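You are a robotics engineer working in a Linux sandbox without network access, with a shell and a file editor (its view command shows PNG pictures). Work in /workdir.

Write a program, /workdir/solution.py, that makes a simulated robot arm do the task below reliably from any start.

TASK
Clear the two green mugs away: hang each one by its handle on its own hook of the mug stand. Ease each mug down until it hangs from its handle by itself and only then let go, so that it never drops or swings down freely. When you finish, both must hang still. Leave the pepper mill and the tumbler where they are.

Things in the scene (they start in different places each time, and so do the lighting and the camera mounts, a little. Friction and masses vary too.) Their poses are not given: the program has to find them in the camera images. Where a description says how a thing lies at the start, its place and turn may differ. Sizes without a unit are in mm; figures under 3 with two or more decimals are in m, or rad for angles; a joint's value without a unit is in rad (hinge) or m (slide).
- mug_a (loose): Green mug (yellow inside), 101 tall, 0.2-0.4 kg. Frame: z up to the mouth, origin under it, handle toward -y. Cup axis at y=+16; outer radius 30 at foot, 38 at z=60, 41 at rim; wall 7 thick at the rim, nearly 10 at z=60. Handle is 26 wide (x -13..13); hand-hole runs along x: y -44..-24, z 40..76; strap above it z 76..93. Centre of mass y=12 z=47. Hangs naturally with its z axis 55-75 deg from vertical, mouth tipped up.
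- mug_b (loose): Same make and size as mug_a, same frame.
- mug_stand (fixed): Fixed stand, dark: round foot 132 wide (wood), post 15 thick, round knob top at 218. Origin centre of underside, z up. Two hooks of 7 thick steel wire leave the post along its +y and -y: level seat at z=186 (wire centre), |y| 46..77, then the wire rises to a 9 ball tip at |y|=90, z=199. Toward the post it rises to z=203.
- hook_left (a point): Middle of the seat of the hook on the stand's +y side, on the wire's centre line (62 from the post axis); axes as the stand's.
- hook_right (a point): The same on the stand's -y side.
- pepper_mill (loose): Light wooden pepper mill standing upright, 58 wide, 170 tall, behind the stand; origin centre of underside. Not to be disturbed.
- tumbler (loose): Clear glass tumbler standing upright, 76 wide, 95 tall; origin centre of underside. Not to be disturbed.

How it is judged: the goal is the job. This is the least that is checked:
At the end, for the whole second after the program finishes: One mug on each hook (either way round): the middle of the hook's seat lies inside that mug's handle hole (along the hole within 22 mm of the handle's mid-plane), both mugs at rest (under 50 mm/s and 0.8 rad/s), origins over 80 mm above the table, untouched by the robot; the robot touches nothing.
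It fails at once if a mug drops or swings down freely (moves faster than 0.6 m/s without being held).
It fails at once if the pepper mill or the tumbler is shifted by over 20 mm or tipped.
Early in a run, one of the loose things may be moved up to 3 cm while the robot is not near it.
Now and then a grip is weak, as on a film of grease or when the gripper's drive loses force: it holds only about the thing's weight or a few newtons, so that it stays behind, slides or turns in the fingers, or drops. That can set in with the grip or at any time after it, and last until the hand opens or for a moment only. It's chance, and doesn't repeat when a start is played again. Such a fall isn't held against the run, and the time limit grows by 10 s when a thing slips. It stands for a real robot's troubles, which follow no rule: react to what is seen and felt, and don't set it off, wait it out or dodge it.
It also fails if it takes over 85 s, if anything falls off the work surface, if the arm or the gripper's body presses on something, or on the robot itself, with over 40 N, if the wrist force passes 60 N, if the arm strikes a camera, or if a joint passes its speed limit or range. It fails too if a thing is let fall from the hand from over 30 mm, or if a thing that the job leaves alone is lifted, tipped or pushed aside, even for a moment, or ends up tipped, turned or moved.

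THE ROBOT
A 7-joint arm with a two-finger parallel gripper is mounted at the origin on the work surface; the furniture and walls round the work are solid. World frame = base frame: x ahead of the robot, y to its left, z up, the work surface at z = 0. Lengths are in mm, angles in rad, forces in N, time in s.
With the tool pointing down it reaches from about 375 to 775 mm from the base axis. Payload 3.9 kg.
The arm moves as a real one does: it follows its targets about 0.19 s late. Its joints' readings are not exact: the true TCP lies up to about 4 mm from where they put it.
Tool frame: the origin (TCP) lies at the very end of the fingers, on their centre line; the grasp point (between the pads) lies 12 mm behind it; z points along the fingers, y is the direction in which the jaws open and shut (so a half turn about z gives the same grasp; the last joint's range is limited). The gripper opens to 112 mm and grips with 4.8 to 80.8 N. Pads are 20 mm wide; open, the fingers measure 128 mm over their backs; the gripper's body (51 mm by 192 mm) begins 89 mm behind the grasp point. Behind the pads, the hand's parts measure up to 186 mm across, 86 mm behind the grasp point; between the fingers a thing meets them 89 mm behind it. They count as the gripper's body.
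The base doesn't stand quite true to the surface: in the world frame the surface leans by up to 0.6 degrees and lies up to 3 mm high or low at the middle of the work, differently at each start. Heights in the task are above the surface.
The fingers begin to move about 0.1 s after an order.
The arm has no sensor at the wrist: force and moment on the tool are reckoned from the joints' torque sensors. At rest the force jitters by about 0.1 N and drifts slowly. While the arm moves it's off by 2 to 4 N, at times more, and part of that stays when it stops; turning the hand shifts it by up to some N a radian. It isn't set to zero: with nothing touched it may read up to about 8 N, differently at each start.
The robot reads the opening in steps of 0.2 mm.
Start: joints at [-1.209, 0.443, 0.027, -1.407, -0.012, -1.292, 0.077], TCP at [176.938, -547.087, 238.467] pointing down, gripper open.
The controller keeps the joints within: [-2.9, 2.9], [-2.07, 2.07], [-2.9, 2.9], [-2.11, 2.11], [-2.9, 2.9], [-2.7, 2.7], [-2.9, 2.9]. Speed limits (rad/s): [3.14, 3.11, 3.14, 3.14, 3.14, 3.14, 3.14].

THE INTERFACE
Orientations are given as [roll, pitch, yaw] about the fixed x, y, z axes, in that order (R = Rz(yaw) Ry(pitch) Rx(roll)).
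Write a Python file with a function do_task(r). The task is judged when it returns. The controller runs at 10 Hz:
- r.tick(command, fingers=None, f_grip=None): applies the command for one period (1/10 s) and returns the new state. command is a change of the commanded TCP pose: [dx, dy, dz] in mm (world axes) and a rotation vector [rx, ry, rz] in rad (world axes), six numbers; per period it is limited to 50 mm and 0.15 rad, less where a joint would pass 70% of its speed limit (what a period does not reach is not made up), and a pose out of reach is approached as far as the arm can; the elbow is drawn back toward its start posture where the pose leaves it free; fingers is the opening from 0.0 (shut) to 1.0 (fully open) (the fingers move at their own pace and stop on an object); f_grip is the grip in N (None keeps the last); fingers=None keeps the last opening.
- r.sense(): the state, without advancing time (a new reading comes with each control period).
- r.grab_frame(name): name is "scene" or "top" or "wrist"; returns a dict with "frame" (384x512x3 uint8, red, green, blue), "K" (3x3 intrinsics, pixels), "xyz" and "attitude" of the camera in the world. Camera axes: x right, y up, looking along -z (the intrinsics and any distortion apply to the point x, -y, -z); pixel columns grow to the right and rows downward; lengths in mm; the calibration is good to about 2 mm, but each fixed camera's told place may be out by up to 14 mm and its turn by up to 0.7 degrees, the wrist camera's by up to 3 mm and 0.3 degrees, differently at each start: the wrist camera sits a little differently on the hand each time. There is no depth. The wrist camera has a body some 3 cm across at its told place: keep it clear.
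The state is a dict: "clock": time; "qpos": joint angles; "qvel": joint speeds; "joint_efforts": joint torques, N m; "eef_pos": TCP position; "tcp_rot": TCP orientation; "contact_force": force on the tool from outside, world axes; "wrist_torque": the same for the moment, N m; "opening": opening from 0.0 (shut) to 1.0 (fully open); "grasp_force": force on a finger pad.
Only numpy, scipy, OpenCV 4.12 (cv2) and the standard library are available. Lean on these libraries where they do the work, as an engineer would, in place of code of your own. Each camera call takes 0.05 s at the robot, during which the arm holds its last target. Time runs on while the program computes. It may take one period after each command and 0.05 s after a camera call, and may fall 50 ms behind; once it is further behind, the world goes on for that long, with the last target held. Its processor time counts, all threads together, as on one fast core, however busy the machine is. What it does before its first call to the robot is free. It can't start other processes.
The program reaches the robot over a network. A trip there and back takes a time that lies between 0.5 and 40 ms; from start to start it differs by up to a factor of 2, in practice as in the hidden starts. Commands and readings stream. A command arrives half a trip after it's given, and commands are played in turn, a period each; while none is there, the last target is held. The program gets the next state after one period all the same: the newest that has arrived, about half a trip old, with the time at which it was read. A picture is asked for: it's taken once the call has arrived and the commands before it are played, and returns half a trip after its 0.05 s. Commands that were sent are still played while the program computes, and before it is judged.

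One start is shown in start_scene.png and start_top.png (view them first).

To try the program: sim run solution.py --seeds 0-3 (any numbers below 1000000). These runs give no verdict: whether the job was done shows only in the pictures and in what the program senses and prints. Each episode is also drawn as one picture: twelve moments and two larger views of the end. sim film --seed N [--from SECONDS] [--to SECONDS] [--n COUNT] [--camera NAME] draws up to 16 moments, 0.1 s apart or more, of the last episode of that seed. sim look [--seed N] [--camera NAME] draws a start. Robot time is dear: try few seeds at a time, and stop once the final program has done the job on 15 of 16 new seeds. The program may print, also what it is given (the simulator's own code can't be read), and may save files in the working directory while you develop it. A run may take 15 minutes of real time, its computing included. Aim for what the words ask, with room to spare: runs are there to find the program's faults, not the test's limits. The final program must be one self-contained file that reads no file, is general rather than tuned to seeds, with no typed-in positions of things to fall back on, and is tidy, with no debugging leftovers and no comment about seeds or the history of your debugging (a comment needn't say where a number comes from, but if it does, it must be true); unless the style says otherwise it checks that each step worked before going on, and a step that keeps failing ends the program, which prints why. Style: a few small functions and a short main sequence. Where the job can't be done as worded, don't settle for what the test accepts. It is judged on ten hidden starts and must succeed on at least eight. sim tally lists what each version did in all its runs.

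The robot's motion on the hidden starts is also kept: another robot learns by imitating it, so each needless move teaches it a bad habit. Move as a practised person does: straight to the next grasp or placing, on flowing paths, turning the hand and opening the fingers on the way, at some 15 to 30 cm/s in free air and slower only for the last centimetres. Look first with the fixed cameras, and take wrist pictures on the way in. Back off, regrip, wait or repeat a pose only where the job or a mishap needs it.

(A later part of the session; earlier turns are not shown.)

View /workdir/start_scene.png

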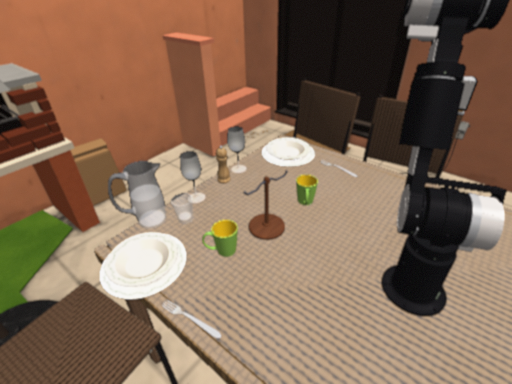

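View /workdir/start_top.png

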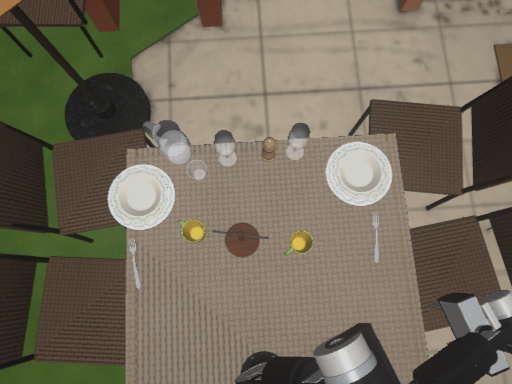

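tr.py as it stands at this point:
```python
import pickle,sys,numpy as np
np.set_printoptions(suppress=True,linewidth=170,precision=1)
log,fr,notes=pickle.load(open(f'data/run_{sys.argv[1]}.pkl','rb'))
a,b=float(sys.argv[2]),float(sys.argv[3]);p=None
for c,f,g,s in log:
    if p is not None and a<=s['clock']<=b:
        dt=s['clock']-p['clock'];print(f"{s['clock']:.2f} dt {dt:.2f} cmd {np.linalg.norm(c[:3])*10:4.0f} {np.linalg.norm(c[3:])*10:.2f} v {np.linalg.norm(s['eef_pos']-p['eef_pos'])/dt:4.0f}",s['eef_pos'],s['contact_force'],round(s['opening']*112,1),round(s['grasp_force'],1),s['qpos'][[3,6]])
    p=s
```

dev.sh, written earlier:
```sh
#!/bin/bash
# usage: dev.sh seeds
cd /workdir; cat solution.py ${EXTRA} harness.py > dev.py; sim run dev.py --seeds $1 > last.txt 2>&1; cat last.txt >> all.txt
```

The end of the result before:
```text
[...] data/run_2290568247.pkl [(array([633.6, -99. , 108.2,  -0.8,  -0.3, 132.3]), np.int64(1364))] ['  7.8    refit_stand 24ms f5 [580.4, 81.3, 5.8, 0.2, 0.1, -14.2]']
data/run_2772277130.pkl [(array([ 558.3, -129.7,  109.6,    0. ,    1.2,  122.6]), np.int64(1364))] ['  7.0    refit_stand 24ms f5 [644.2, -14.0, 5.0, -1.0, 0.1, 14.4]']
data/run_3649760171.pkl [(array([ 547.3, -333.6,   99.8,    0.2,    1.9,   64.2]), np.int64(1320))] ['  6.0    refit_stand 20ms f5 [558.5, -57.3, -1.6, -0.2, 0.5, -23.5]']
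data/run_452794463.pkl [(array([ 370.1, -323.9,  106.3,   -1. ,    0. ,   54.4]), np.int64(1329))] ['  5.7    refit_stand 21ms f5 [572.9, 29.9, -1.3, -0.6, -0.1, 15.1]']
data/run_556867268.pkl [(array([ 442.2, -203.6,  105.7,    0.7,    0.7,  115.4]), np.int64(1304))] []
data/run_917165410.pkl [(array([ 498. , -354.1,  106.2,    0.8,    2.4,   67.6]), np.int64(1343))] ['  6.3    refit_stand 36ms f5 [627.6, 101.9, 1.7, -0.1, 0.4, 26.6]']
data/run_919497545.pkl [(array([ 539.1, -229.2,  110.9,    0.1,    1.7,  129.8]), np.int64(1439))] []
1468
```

```bash
cd /workdir; mkdir -p old; mv data/run_* old/; cat > brief.sh <<'EOF'
grep -v "sight_stand True\|route.*off \[0, 0, 0\]\|drawn, picture\|printed:\|^[0-9]* run" last.txt | sed 's/(forces smoothed.*limit)//' | cut -c1-190
EOF
for s in 10 16 37 58; do ./dev.sh $s; bash brief.sh; done
```

```text
seed 10: ran (27.36 s)
  peaks : {'wrist_N': 14.31, 'joint_speed': 0.44}
    Both mugs hang still.
    KEY 556867268
    stand [545.0, -101.0, 0.0, 0.0, 0.0, -27.0] mugs [439.3, -196.4, 101.0, 0.0, 0.0, 116.0] [525.2, 127.7, 101.0, 0.0, 0.0, 56.0]
      0.0 > approach
      2.9 > grip
      2.9    choose_grasp 20ms f2 [-2.27  0.   18.  ]
      2.9    route 4ms f2 room 30 off [0, 0, 70]
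      4.8    fit_mug 28ms f3 n1361 [443.0, -198.6, 105.8, -0.2, -1.3, 116.8] hand [-1.4, 4.9, -44.3, 0.2, -1.8, 118.5] wire [3.1, -79.7, 81.5] com [-49.3, -60.9, -136.3]
      5.7 > put_down
      7.4 > grip
      7.4    choose_grasp 18ms f3 [ 0.  0. 28.]
      7.4    route 4ms f3 room 28 off [0, 60, 0]
      9.4    fit_mug 44ms f4 n1464 [396.4, -150.1, 106.0, 0.3, 0.2, 116.3] hand [-13.2, -0.4, -28.7, 0.4, 0.2, 12.7] wire [-62.5, -99.4, 81.9] com [-111.8, -39.8, -136.7]
     10.5 > carry
     10.7    route 8ms f4 room 28 off [-60, 0, 70]
     12.8    fit_mug 36ms f5 n1224 [400.1, -199.6, 247.0, 0.4, 0.3, -12.5] hand [-0.3, 2.3, 25.7, 0.3, 0.6, -0.7] wire [102.8, 61.2, -59.1] com [-80.6, -83.7, 4.4]
     12.8 > thread
     13.3    fit_mug 28ms f6 n1241 [430.9, -198.7, 241.1, 0.7, 0.0, -27.4] hand [-0.3, 2.4, 25.4, 0.5, 0.3, -0.9] wire [56.5, 75.1, -53.8] com [-53.4, -74.4, -1.4]
     14.1 > ease_down
     15.1    fit_mug 43ms f7 n1192 [459.5, -129.1, 190.7, 1.7, -23.8, -27.1] hand [-2.7, 2.1, 26.2, 1.9, -21.2, -1.1] wire [57.7, -0.1, -28.3] com [-38.4, 1.0, -45.5]
     15.6 > settle
     15.8    fit_mug 36ms f8 n1551 [469.6, -133.1, 149.3, 3.1, -60.8, -26.1] hand [-6.7, 1.9, 26.4, 3.0, -52.5, -0.1] wire [59.9, -2.7, -27.7] com [-4.1, 4.1, -61.6]
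     15.8 > let_go
     16.7    fit_mug 32ms f9 n1599 [471.2, -134.2, 146.0, -5.8, -63.8, -17.7] hand [3.5, 3.3, 6.7, -3.5, -55.6, 6.4] wire [60.2, -5.6, -27.8] com [-0.9, 2.8, -62.2]
     16.7 > approach
     17.9 > grip
     17.9    choose_grasp 20ms f10 [ 0.  0. 28.]
     18.7    fit_mug 44ms f11 n1342 [510.6, 136.4, 106.2, 0.3, 0.8, 58.7] hand [-1.5, 0.5, -56.6, 0.4, 1.0, -0.1] wire [-125.4, -148.5, 80.9] com [-138.1, 138.7, -136.7]
     19.7 > carry
     21.3    fit_mug 46ms f12 n1262 [545.9, 80.0, 231.3, 1.2, 0.2, -14.0] hand [0.8, 2.2, 25.6, 1.1, 0.5, -0.7] wire [57.5, -117.6, -40.6] com [-78.5, 102.9, -11.2]
     21.3 > thread
     21.8    fit_mug 44ms f13 n1078 [556.9, 43.5, 240.6, 0.7, 1.0, -27.4] hand [1.0, 2.3, 26.0, 0.6, 1.0, -0.6] wire [58.9, -73.3, -51.0] com [-54.3, 73.8, -2.5]
     22.6 > ease_down
     23.6    fit_mug 26ms f14 n883 [519.3, -20.2, 194.6, 1.5, -21.2, -26.5] hand [-1.0, 2.1, 26.6, 1.4, -16.0, -0.3] wire [56.2, -0.6, -28.7] com [-39.2, 0.6, -42.8]
     24.1 > settle
     24.3    fit_mug 24ms f15 n1046 [528.1, -24.0, 153.2, 5.2, -60.4, -28.4] hand [-4.6, 1.7, 27.6, 3.9, -46.0, -1.2] wire [56.7, -1.2, -28.9] com [-3.8, 2.9, -58.1]
     24.3 > let_go
     25.3    fit_mug 46ms f16 n949 [528.0, -25.3, 146.7, -1.6, -64.4, -23.0] hand [6.0, 0.5, -10.4, -0.4, -49.8, 2.0] wire [60.1, -1.5, -29.6] com [-1.7, -0.1, -61.2]
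     25.3 > await_rest
seed 16: ran (31.65 s)
  peaks : {'wrist_N': 28.35, 'joint_speed': 0.41}
    Both mugs hang still.
    KEY 919497545
    stand [614.0, -119.0, 0.0, 0.0, 0.0, -12.0] mugs [528.0, -272.6, 101.0, 0.0, 0.0, 128.0] [532.5, 256.6, 101.0, 0.0, 0.0, 100.0]
      0.0 > approach
      3.1 > grip
      3.1    choose_grasp 16ms f2 [ 0.87  0.   18.  ]
      3.1    route 0ms f2 room 24 off [0, -60, 0]
      7.3    fit_mug 44ms f3 n1584 [540.7, -227.8, 110.1, -0.0, 1.7, 129.0] hand [-0.3, -6.0, -22.3, -0.0, 1.6, -62.0] wire [2.5, -94.6, 82.7] com [-59.8, -72.3, -137.3]
      8.2 > put_down
     10.3 > grip
     10.3    choose_grasp 15ms f3 [ 0.  0. 28.]
     11.3    fit_mug 60ms f4 n1474 [522.6, -250.8, 110.3, -0.3, 0.9, 179.3] hand [-8.5, -3.1, -31.7, -0.4, 0.7, -11.5] wire [-88.9, -87.8, 80.6] com [-74.7, -100.1, -137.3]
     12.4 > carry
     12.6    route 0ms f4 room 30 off [0, -60, 0]
     15.1    fit_mug 46ms f5 n1307 [531.7, -247.8, 237.5, 1.1, 0.7, -24.3] hand [1.0, 0.9, 25.9, 0.9, 0.8, -0.3] wire [38.8, 107.7, -46.4] com [-59.4, -96.2, -10.0]
     15.1 > thread
     15.6    fit_mug 44ms f6 n1317 [542.7, -225.2, 248.4, 0.3, 0.3, -10.7] hand [1.0, 0.9, 25.9, 0.5, 0.6, -0.2] wire [56.5, 74.4, -55.0] com [-52.8, -74.2, -0.1]
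     16.3 > ease_down
     17.3    fit_mug 20ms f7 n1298 [549.3, -151.9, 195.9, 1.4, -24.2, -10.7] hand [-0.7, 0.6, 26.4, 1.4, -18.1, -0.1] wire [56.9, 0.0, -28.6] com [-37.8, 1.2, -44.8]
     17.8 > settle
     18.0    fit_mug 44ms f8 n1604 [558.8, -154.6, 156.9, 3.9, -60.7, -11.6] hand [-2.9, 0.2, 28.5, 3.5, -43.2, -0.7] wire [57.9, 0.5, -29.3] com [-4.7, 1.9, -59.1]
     18.0 > let_go
     18.9    fit_mug 53ms f9 n1566 [560.4, -154.7, 151.7, 2.2, -64.5, -10.9] hand [0.6, -0.1, 7.0, 2.0, -46.5, -0.3] wire [59.8, 0.5, -29.2] com [-1.6, 1.2, -61.1]
     18.9 > approach
     18.9    route 0ms f9 room 15 off [0, -60, 0]
     20.7 > grip
     20.7    choose_grasp 16ms f10 [ 0.  0. 28.]
     21.4    fit_mug 50ms f11 n1363 [541.8, 271.0, 108.6, 0.2, 0.4, 101.3] hand [-1.0, -1.7, -52.4, 0.2, 0.7, 1.0] wire [-324.8, -29.7, 80.8] com [-149.8, 294.5, -134.1]
     22.4 > carry
     24.3    fit_mug 48ms f12 n1296 [577.8, 99.0, 233.7, 0.1, 0.9, 4.3] hand [0.9, 0.8, 25.9, 0.1, 1.0, -0.5] wire [46.8, -144.0, -40.9] com [-78.5, 128.3, -10.8]
     24.3 > thread
     24.8    fit_mug 23ms f13 n1021 [594.4, 42.7, 243.8, 0.3, 0.9, -10.9] hand [1.1, 0.7, 26.2, 0.1, 1.1, -0.4] wire [58.5, -72.7, -51.8] com [-54.4, 72.8, -0.3]
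     25.6 > ease_down
     26.6    fit_mug 35ms f14 n1013 [576.4, -29.3, 193.4, 0.5, -26.9, -7.3] hand [-0.1, 0.7, 21.5, 0.7, -20.5, 2.6] wire [54.4, -3.0, -28.9] com [-33.6, 1.6, -45.3]
     27.1 > settle
     27.3    fit_mug 44ms f15 n982 [585.3, -31.3, 155.5, 0.3, -62.5, -7.5] hand [-1.9, 0.5, 22.0, 1.1, -44.8, 1.8] wire [56.8, -1.8, -29.7] com [-2.7, 2.1, -58.1]
     27.3 > let_go
     28.3    fit_mug 40ms f16 n846 [584.8, -30.9, 150.6, -3.2, -64.7, -4.4] hand [4.8, -0.2, -15.4, -0.6, -46.7, 3.4] wire [60.2, -3.2, -30.3] com [-2.5, 1.9, -61.0]
     28.3 > await_rest
seed 37: ran (22.82 s)
  peaks : {'wrist_N': 9.22, 'joint_speed': 0.42}
    Both mugs hang still.
    KEY 452794463
    stand [581.0, 31.0, 0.0, 0.0, 0.0, 15.0] mugs [377.0, -325.7, 101.0, 0.0, 0.0, 52.0] [459.5, 119.1, 101.0, 0.0, 0.0, 88.0]
      0.0 > approach
      2.1    sight_stand False [581.0, 31.0, 0.0, 0.0, 0.0, 15.0]
      2.1 > grip
      2.1    choose_grasp 12ms f2 [ 0.  0. 28.]
      2.8    fit_mug 52ms f3 n1338 [370.1, -323.9, 105.3, -0.7, 1.2, 54.1] hand [-1.4, 2.6, -57.2, -0.3, 1.3, 2.1] wire [370.4, -12.2, 88.0] com [-292.9, -224.9, -134.8]
      2.8    sight_stand False [581.0, 31.0, 0.0, 0.0, 0.0, 15.0]
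      3.8 > carry
      5.4    fit_mug 54ms f4 n1229 [525.0, -162.5, 231.7, -0.6, 0.7, 19.5] hand [1.0, 1.1, 26.1, -0.5, 1.0, -0.7] wire [113.0, 102.4, -43.3] com [-100.7, -110.7, -8.3]
      5.4 > thread
      6.0    fit_mug 20ms f5 n1234 [556.0, -111.3, 238.6, -0.3, 0.8, 14.7] hand [1.0, 1.1, 26.2, -0.4, 1.0, -0.6] wire [52.2, 73.9, -51.5] com [-48.6, -73.7, -2.7]
      6.7 > ease_down
      7.6    fit_mug 35ms f6 n1178 [527.2, -42.3, 192.3, 0.8, -20.6, 15.0] hand [-0.9, 1.0, 26.1, 0.7, -14.7, -0.9] wire [56.7, -1.7, -27.5] com [-40.1, 2.9, -43.2]
      8.1 > settle
      8.3    fit_mug 24ms f7 n1547 [536.8, -42.6, 153.2, 3.4, -58.4, 14.0] hand [-4.1, 0.6, 28.3, 3.0, -42.0, -1.5] wire [56.5, 0.7, -28.3] com [-5.7, 2.0, -58.1]
      8.3 > let_go
      9.2    fit_mug 47ms f8 n1498 [538.0, -41.0, 145.0, -5.5, -63.3, 23.7] hand [3.2, 2.9, 7.1, -2.3, -47.1, 5.4] wire [60.2, -5.1, -28.0] com [-2.0, 3.4, -62.0]
      9.2 > approach
     10.4 > grip
     10.4    choose_grasp 8ms f9 [-0.44  0.   18.  ]
     11.2    fit_mug 30ms f10 n1312 [439.0, 112.0, 101.8, 0.1, 0.8, 90.3] hand [-2.2, 1.8, -59.3, 0.1, 0.8, 19.0] wire [-21.3, -116.5, 82.4] com [-106.8, 55.2, -135.5]
     12.2 > put_down
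     13.7 > grip
     13.7    choose_grasp 6ms f10 [ 0.  0. 28.]
     14.3    fit_mug 42ms f11 n1477 [412.4, 107.5, 101.5, -0.2, 0.7, 91.5] hand [-6.6, 0.4, -30.2, -0.3, 0.9, 11.3] wire [-20.0, -143.2, 82.0] com [-133.4, 57.9, -135.8]
     15.4 > carry
     16.9    fit_mug 35ms f12 n1154 [456.1, 149.6, 225.1, 0.2, 0.8, 27.5] hand [0.7, 0.9, 25.7, 0.1, 1.2, -0.4] wire [62.5, -96.9, -39.6] com [-78.0, 82.4, -11.8]
     16.9 > thread
     17.4    fit_mug 52ms f13 n1072 [482.3, 149.2, 236.7, 0.2, 0.7, 15.0] hand [0.5, 1.1, 25.5, 0.2, 0.8, -0.4] wire [58.8, -73.2, -51.3] com [-54.8, 73.3, -1.6]
     18.2 > ease_down
     19.2    fit_mug 36ms f14 n938 [497.5, 73.9, 183.5, -0.1, -28.3, 18.3] hand [-1.2, 0.9, 22.5, 0.5, -24.3, 2.0] wire [56.6, -0.5, -29.1] com [-34.5, -1.2, -46.9]
     19.7 > settle
     19.9    fit_mug 28ms f15 n1013 [507.3, 78.1, 145.3, 2.1, -62.9, 16.8] hand [-3.7, 0.8, 23.0, 2.6, -50.6, 0.4] wire [59.2, -1.1, -29.3] com [-3.2, 2.1, -60.4]
     19.9 > let_go
     20.9    fit_mug 38ms f16 n926 [508.1, 78.2, 142.7, -6.3, -64.9, 24.9] hand [7.9, 0.2, -14.1, -3.2, -52.2, 6.5] wire [60.0, -4.1, -29.7] com [-1.7, 1.2, -61.1]
     20.9 > await_rest
seed 58: ran (20.5 s)
  peaks : {'wrist_N': 9.11, 'joint_speed': 0.44}
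    Both mugs hang still.
    KEY 3649760171
    stand [563.0, -68.0, 0.0, 0.0, 0.0, -24.0] mugs [550.8, -340.7, 101.0, 0.0, 0.0, 64.0] [494.7, 87.2, 101.0, 0.0, 0.0, 44.0]
      0.0 > approach
      2.2    sight_stand False [563.0, -68.0, 0.0, 0.0, 0.0, -24.0]
      2.2 > grip
      2.2    choose_grasp 16ms f2 [ 0.  0. 28.]
      2.9    fit_mug 31ms f3 n1314 [547.3, -333.7, 100.5, -0.3, 1.0, 64.6] hand [0.8, 3.3, -61.9, -0.0, 0.9, 0.4] wire [183.1, 98.0, 89.3] com [94.1, -184.1, -139.6]
      2.9    sight_stand False [563.0, -68.0, 0.0, 0.0, 0.0, -24.0]
      4.0 > carry
      5.6    fit_mug 59ms f4 n1344 [466.7, -210.1, 225.5, 0.9, 2.4, -7.2] hand [0.2, 1.6, 25.4, 1.0, 2.5, 2.0] wire [61.4, 93.1, -38.5] com [-28.8, -105.7, -14.6]
      5.6 > thread
      6.2    fit_mug 44ms f5 n1243 [453.6, -164.8, 236.9, 0.9, 2.7, -22.5] hand [0.2, 1.4, 25.8, 0.9, 2.6, 2.2] wire [58.0, 77.4, -51.3] com [-53.2, -78.0, -2.1]
      7.0 > ease_down
      7.9    fit_mug 43ms f6 n1302 [477.6, -86.2, 187.2, 0.6, -24.2, -23.3] hand [-2.1, 1.2, 25.6, 0.8, -21.2, 1.9] wire [57.5, -3.2, -28.8] com [-38.2, 3.5, -45.2]
      8.4 > settle
      8.6    fit_mug 48ms f7 n1437 [486.8, -93.0, 146.5, 1.1, -61.1, -22.9] hand [-5.3, 1.0, 25.6, 1.7, -51.6, 2.2] wire [58.9, -1.2, -28.1] com [-3.4, 1.9, -60.6]
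      8.6 > let_go
      9.5    fit_mug 48ms f8 n1485 [487.5, -95.7, 143.2, 0.4, -64.0, -20.7] hand [4.3, 0.2, 6.8, 2.0, -54.6, 3.6] wire [59.6, -0.6, -28.2] com [-0.7, 0.9, -61.3]
      9.5 > approach
     10.7 > grip
     10.7    choose_grasp 16ms f9 [ 0.  0. 28.]
     11.4    fit_mug 40ms f10 n1334 [512.6, 116.6, 103.3, 0.4, 1.4, 44.4] hand [2.4, 0.0, -60.2, 0.4, 1.6, 0.1] wire [-32.3, -133.7, 80.9] com [-111.1, 81.7, -135.5]
     12.6 > carry
     13.9    fit_mug 56ms f11 n1040 [548.9, 109.8, 225.7, 1.3, 0.4, -11.9] hand [0.5, 1.3, 25.7, 1.1, 0.7, -0.8] wire [58.2, -101.5, -39.1] com [-73.5, 88.9, -12.7]
     13.9 > thread
     14.5    fit_mug 44ms f12 n944 [563.6, 89.9, 236.5, 1.1, 0.6, -23.8] hand [0.6, 1.3, 25.9, 1.0, 0.7, -0.6] wire [59.1, -72.7, -50.8] com [-54.9, 73.0, -1.6]
     15.3 > ease_down
     16.2    fit_mug 59ms f13 n883 [529.8, 22.6, 191.3, 1.5, -21.7, -22.8] hand [-1.2, 1.3, 26.5, 1.4, -15.9, -0.4] wire [55.9, -0.6, -29.0] com [-38.5, 0.8, -42.8]
     16.7 > settle
     16.9    fit_mug 40ms f14 n906 [538.4, 19.4, 150.2, 5.7, -60.9, -25.1] hand [-4.7, 0.9, 27.5, 4.2, -44.9, -1.5] wire [56.4, -1.0, -29.9] com [-3.8, 3.1, -57.5]
     16.9 > let_go
     18.0    fit_mug 60ms f15 n850 [538.0, 18.5, 144.8, -2.8, -64.0, -17.8] hand [4.3, -0.0, -9.5, -0.8, -47.7, 2.9] wire [59.6, -2.5, -30.6] com [-2.6, 0.5, -60.3]
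     18.0 > await_rest
```

```bash
cd /workdir; python3 tr.py 919497545 6.5 13 | cut -c1-130; sim film --seed 16 --from 2.5 --to 13 --n 16 --camera scene
```

```text
6.58 dt 0.10 cmd   35 1.35 v   35 [ 541.1 -248.7  147.6] [-1.7  2.6  1.2] 104.0 0.0 [-1.4  1.6]
6.67 dt 0.10 cmd   36 1.35 v   36 [ 541.2 -246.3  144.9] [-1.6  1.1  1.2] 104.0 0.0 [-1.4  1.8]
6.78 dt 0.10 cmd   37 1.35 v   36 [ 541.3 -243.9  142.3] [-2.3  0.5  1.6] 104.0 0.0 [-1.4  1.9]
6.88 dt 0.10 cmd   36 1.30 v   37 [ 541.4 -241.3  139.7] [-2.9  2.4  2.7] 104.0 0.0 [-1.4  2. ]
6.97 dt 0.10 cmd   32 1.11 v   37 [ 541.6 -238.7  137.1] [-1.3  2.5  2.6] 104.0 0.0 [-1.4  2.1]
7.08 dt 0.10 cmd   26 0.92 v   35 [ 541.5 -236.2  134.7] [-2.   2.2  0.7] 104.0 0.0 [-1.4  2.3]
7.17 dt 0.10 cmd   21 0.73 v   31 [ 541.6 -233.9  132.6] [-1.6  2.6  0.6] 104.0 0.0 [-1.4  2.4]
7.33 dt 0.16 cmd   15 0.52 v   24 [ 541.6 -231.1  130.1] [-1.6  2.8  0.3] 104.0 0.0 [-1.4  2.5]
7.43 dt 0.10 cmd   81 0.08 v   10 [ 541.5 -230.6  129.2] [-1.3  4.7  1.4] 104.0 0.0 [-1.4  2.5]
7.53 dt 0.10 cmd   81 0.04 v   29 [ 541.8 -229.9  126.4] [-2.9  2.4  1.7] 104.0 0.0 [-1.4  2.6]
7.63 dt 0.10 cmd   81 0.03 v   78 [ 542.7 -226.8  119.4] [-1.2  3.5  1.3] 104.0 0.0 [-1.4  2.6]
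7.73 dt 0.10 cmd   71 0.02 v   90 [ 542.4 -226.   110.4] [-2.3  3.9  2.1] 104.0 0.0 [-1.4  2.6]
7.83 dt 0.10 cmd   16 0.00 v   84 [ 541.5 -226.8  102.1] [-1.4  2.1  0.4] 104.0 0.0 [-1.5  2.6]
7.93 dt 0.10 cmd    0 0.00 v   58 [ 540.8 -227.4   96.3] [-0.2  3.7  1.2] 104.0 0.0 [-1.5  2.6]
8.03 dt 0.10 cmd    0 0.00 v   37 [ 540.3 -227.9   92.7] [-0.9  3.7  1.8] 97.1 0.0 [-1.5  2.6]
8.13 dt 0.10 cmd    0 0.00 v   29 [ 539.6 -228.    89.9] [-1.4  3.8  0.1] 85.5 0.0 [-1.5  2.6]
8.23 dt 0.10 cmd    0 0.00 v    6 [ 539.6 -228.    89.3] [-1.7  3.9 -1.7] 80.5 40.0 [-1.5  2.6]
8.33 dt 0.10 cmd   31 0.35 v    5 [ 539.7 -227.9   89.9] [-2.4  4.4 -1.4] 80.5 40.0 [-1.5  2.6]
8.43 dt 0.10 cmd   59 0.69 v   21 [ 539.6 -228.4   91.9] [-3.4  4.9 -2.7] 80.5 40.0 [-1.5  2.6]
8.53 dt 0.10 cmd   75 1.04 v   40 [ 539.4 -230.    95.7] [-2.1  3.4 -2.7] 80.5 40.0 [-1.5  2.6]
8.63 dt 0.10 cmd   76 1.34 v   56 [ 538.7 -232.6  100.6] [-3.6  4.1 -1. ] 80.5 40.0 [-1.5  2.5]
8.73 dt 0.10 cmd   59 1.34 v   67 [ 535.9 -235.5  105.9] [-0.6  3.1 -0.3] 80.5 40.0 [-1.5  2.4]
8.83 dt 0.10 cmd   48 1.18 v   66 [ 532.6 -239.   110.4] [-1.8  3.2 -2. ] 80.5 40.0 [-1.5  2.3]
8.93 dt 0.10 cmd   45 0.99 v   58 [ 528.6 -242.4  112.8] [-1.   1.9 -1.6] 80.5 40.0 [-1.5  2.2]
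9.03 dt 0.10 cmd   43 0.80 v   54 [ 523.8 -245.   112.9] [-1.7  3.7 -1.2] 80.5 40.0 [-1.5  2.1]
9.13 dt 0.10 cmd   37 0.60 v   43 [ 521.  -247.8  111.4] [-2.6  2.1 -0.9] 80.5 40.0 [-1.5  2. ]
9.23 dt 0.10 cmd   26 0.39 v   40 [ 518.7 -250.1  109.1] [-1.6  2.8 -1.4] 80.5 40.0 [-1.6  2. ]
9.33 dt 0.10 cmd   40 0.00 v   34 [ 517.  -251.8  106.7] [-1.1  1.5  0.3] 81.2 9.0 [-1.6  1.9]
9.43 dt 0.10 cmd   40 0.00 v   29 [ 516.2 -252.8  104.1] [-2.3  1.7 -0.9] 81.2 9.0 [-1.6  1.9]
9.53 dt 0.10 cmd   40 0.00 v   21 [ 516.4 -253.3  102.1] [-2.6  1.1 -1.4] 81.2 9.0 [-1.6  1.9]
9.63 dt 0.10 cmd    0 0.00 v   19 [ 516.9 -253.6  100.3] [-3.  1. -1.] 81.2 9.0 [-1.6  1.9]
9.73 dt 0.10 cmd    0 0.00 v   24 [ 517.  -253.6   97.9] [-3.3  1.2  1.7] 88.1 0.0 [-1.6  1.9]
9.83 dt 0.10 cmd    0 0.00 v   23 [ 516.6 -253.4   95.7] [-2.6  0.9  2.2] 99.7 0.0 [-1.6  1.9]
9.93 dt 0.10 cmd   63 0.00 v   14 [ 516.3 -253.3   94.4] [-2.5  1.   2.6] 103.5 0.0 [-1.6  1.9]
10.03 dt 0.10 cmd  126 0.00 v    1 [ 516.3 -253.4   94.3] [-1.1  0.9  2.9] 104.0 0.0 [-1.6  1.9]
10.13 dt 0.10 cmd  147 0.00 v   47 [ 512.5 -251.8   96.5] [-1.8  2.7 -0.7] 104.0 0.0 [-1.6  1.9]
10.23 dt 0.10 cmd  111 0.00 v  120 [ 513.2 -252.2  108.5] [-1.9  1.  -0.7] 104.0 0.0 [-1.6  1.9]
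10.33 dt 0.10 cmd   73 0.00 v  151 [ 515.  -252.9  123.4] [-0.9  1.8  1.6] 104.0 0.0 [-1.6  1.9]
10.43 dt 0.10 cmd    8 0.69 v  119 [ 515.8 -253.2  135.3] [-1.2  1.7  0.6] 104.0 0.0 [-1.5  1.9]
10.53 dt 0.10 cmd   12 1.03 v   60 [ 516.5 -253.3  141.3] [-1.7  3.3  1.1] 104.0 0.0 [-1.5  1.9]
10.63 dt 0.10 cmd   15 1.33 v   27 [ 515.9 -255.   143.4] [-1.4  1.   2.3] 104.0 0.0 [-1.5  2. ]
10.73 dt 0.10 cmd   15 1.33 v   25 [ 515.9 -255.9  145.7] [-1.4  1.8  0.8] 104.0 0.0 [-1.5  2.1]
10.83 dt 0.10 cmd   14 1.25 v    5 [ 516.  -256.1  146.2] [-3.1  2.1  1.9] 104.0 0.0 [-1.5  2.2]
10.93 dt 0.10 cmd   12 1.06 v   14 [ 515.5 -255.9  144.9] [-2.9  3.7  1.2] 104.0 0.0 [-1.5  2.3]
11.03 dt 0.10 cmd   10 0.88 v   16 [ 515.1 -255.6  143.4] [-2.4  3.5  1. ] 104.0 0.0 [-1.5  2.4]
11.13 dt 0.10 cmd    8 0.68 v   13 [ 514.7 -255.4  142.1] [-0.9  3.  -0.2] 104.0 0.0 [-1.5  2.5]
11.29 dt 0.16 cmd    6 0.48 v   10 [ 514.3 -255.1  140.7] [-0.4  3.7  0.6] 104.0 0.0 [-1.5  2.6]
11.39 dt 0.10 cmd   81 0.02 v    7 [ 514.2 -254.9  140.1] [-0.9  4.9  0.9] 104.0 0.0 [-1.5  2.6]
11.49 dt 0.10 cmd   81 0.01 v   33 [ 516.  -254.9  137.2] [-2.   4.2  2.3] 104.0 0.0 [-1.5  2.7]
11.59 dt 0.10 cmd   81 0.01 v   73 [ 519.4 -255.1  130.8] [-1.9  4.6  1.1] 104.0 0.0 [-1.5  2.7]
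11.69 dt 0.10 cmd   81 0.01 v   85 [ 521.3 -256.   122.6] [-2.5  3.4  0.5] 104.0 0.0 [-1.5  2.7]
11.79 dt 0.10 cmd   81 0.01 v   97 [ 521.2 -254.9  113. ] [-1.   2.8  0.4] 104.0 0.0 [-1.5  2.7]
11.89 dt 0.10 cmd   81 0.01 v   97 [ 522.3 -252.3  103.7] [-1.8  4.7  1.6] 104.0 0.0 [-1.5  2.7]
11.99 dt 0.10 cmd   39 0.00 v   89 [ 523.3 -250.1   95.1] [-2.8  4.1  1.2] 104.0 0.0 [-1.5  2.7]
12.09 dt 0.10 cmd    0 0.00 v   71 [ 523.7 -248.6   88.2] [-3.3  4.4  3.3] 104.0 0.0 [-1.5  2.7]
12.19 dt 0.10 cmd    0 0.00 v   36 [ 523.6 -248.6   84.6] [-2.5  5.6  2.2] 97.1 0.0 [-1.5  2.7]
12.29 dt 0.10 cmd    0 0.00 v   13 [ 523.5 -249.1   83.4] [-3.   4.9  2.8] 85.5 0.0 [-1.5  2.7]
12.39 dt 0.10 cmd    0 0.00 v    5 [ 523.6 -249.5   83.2] [-4.9  8.8 17.9] 80.3 40.0 [-1.5  2.7]
12.49 dt 0.10 cmd   67 0.00 v    2 [ 523.8 -249.6   83.2] [-6.2 10.6 29.3] 80.3 40.0 [-1.5  2.7]
12.59 dt 0.10 cmd  133 0.00 v    2 [ 523.6 -249.7   83.3] [-2.   6.6  7.8] 80.3 40.0 [-1.5  2.7]
12.69 dt 0.10 cmd   67 0.94 v   45 [ 520.1 -248.9   85.9] [-2.6  4.8 -3. ] 80.3 40.0 [-1.5  2.7]
12.79 dt 0.10 cmd   90 1.28 v   92 [ 519.8 -250.6   94.9] [-0.3  4.  -1.8] 80.3 40.0 [-1.5  2.7]
12.89 dt 0.10 cmd   89 1.33 v   92 [ 520.8 -253.6  103.6] [-2.3  4.4 -1.2] 80.3 40.0 [-1.5  2.6]
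12.99 dt 0.10 cmd   83 1.33 v   85 [ 521.  -257.   111.3] [-2.2  3.2 -0.9] 80.3 40.0 [-1.5  2.5]
picture: /workdir/pics/part_0_16.png
```

View /workdir/pics/part_0_16.png

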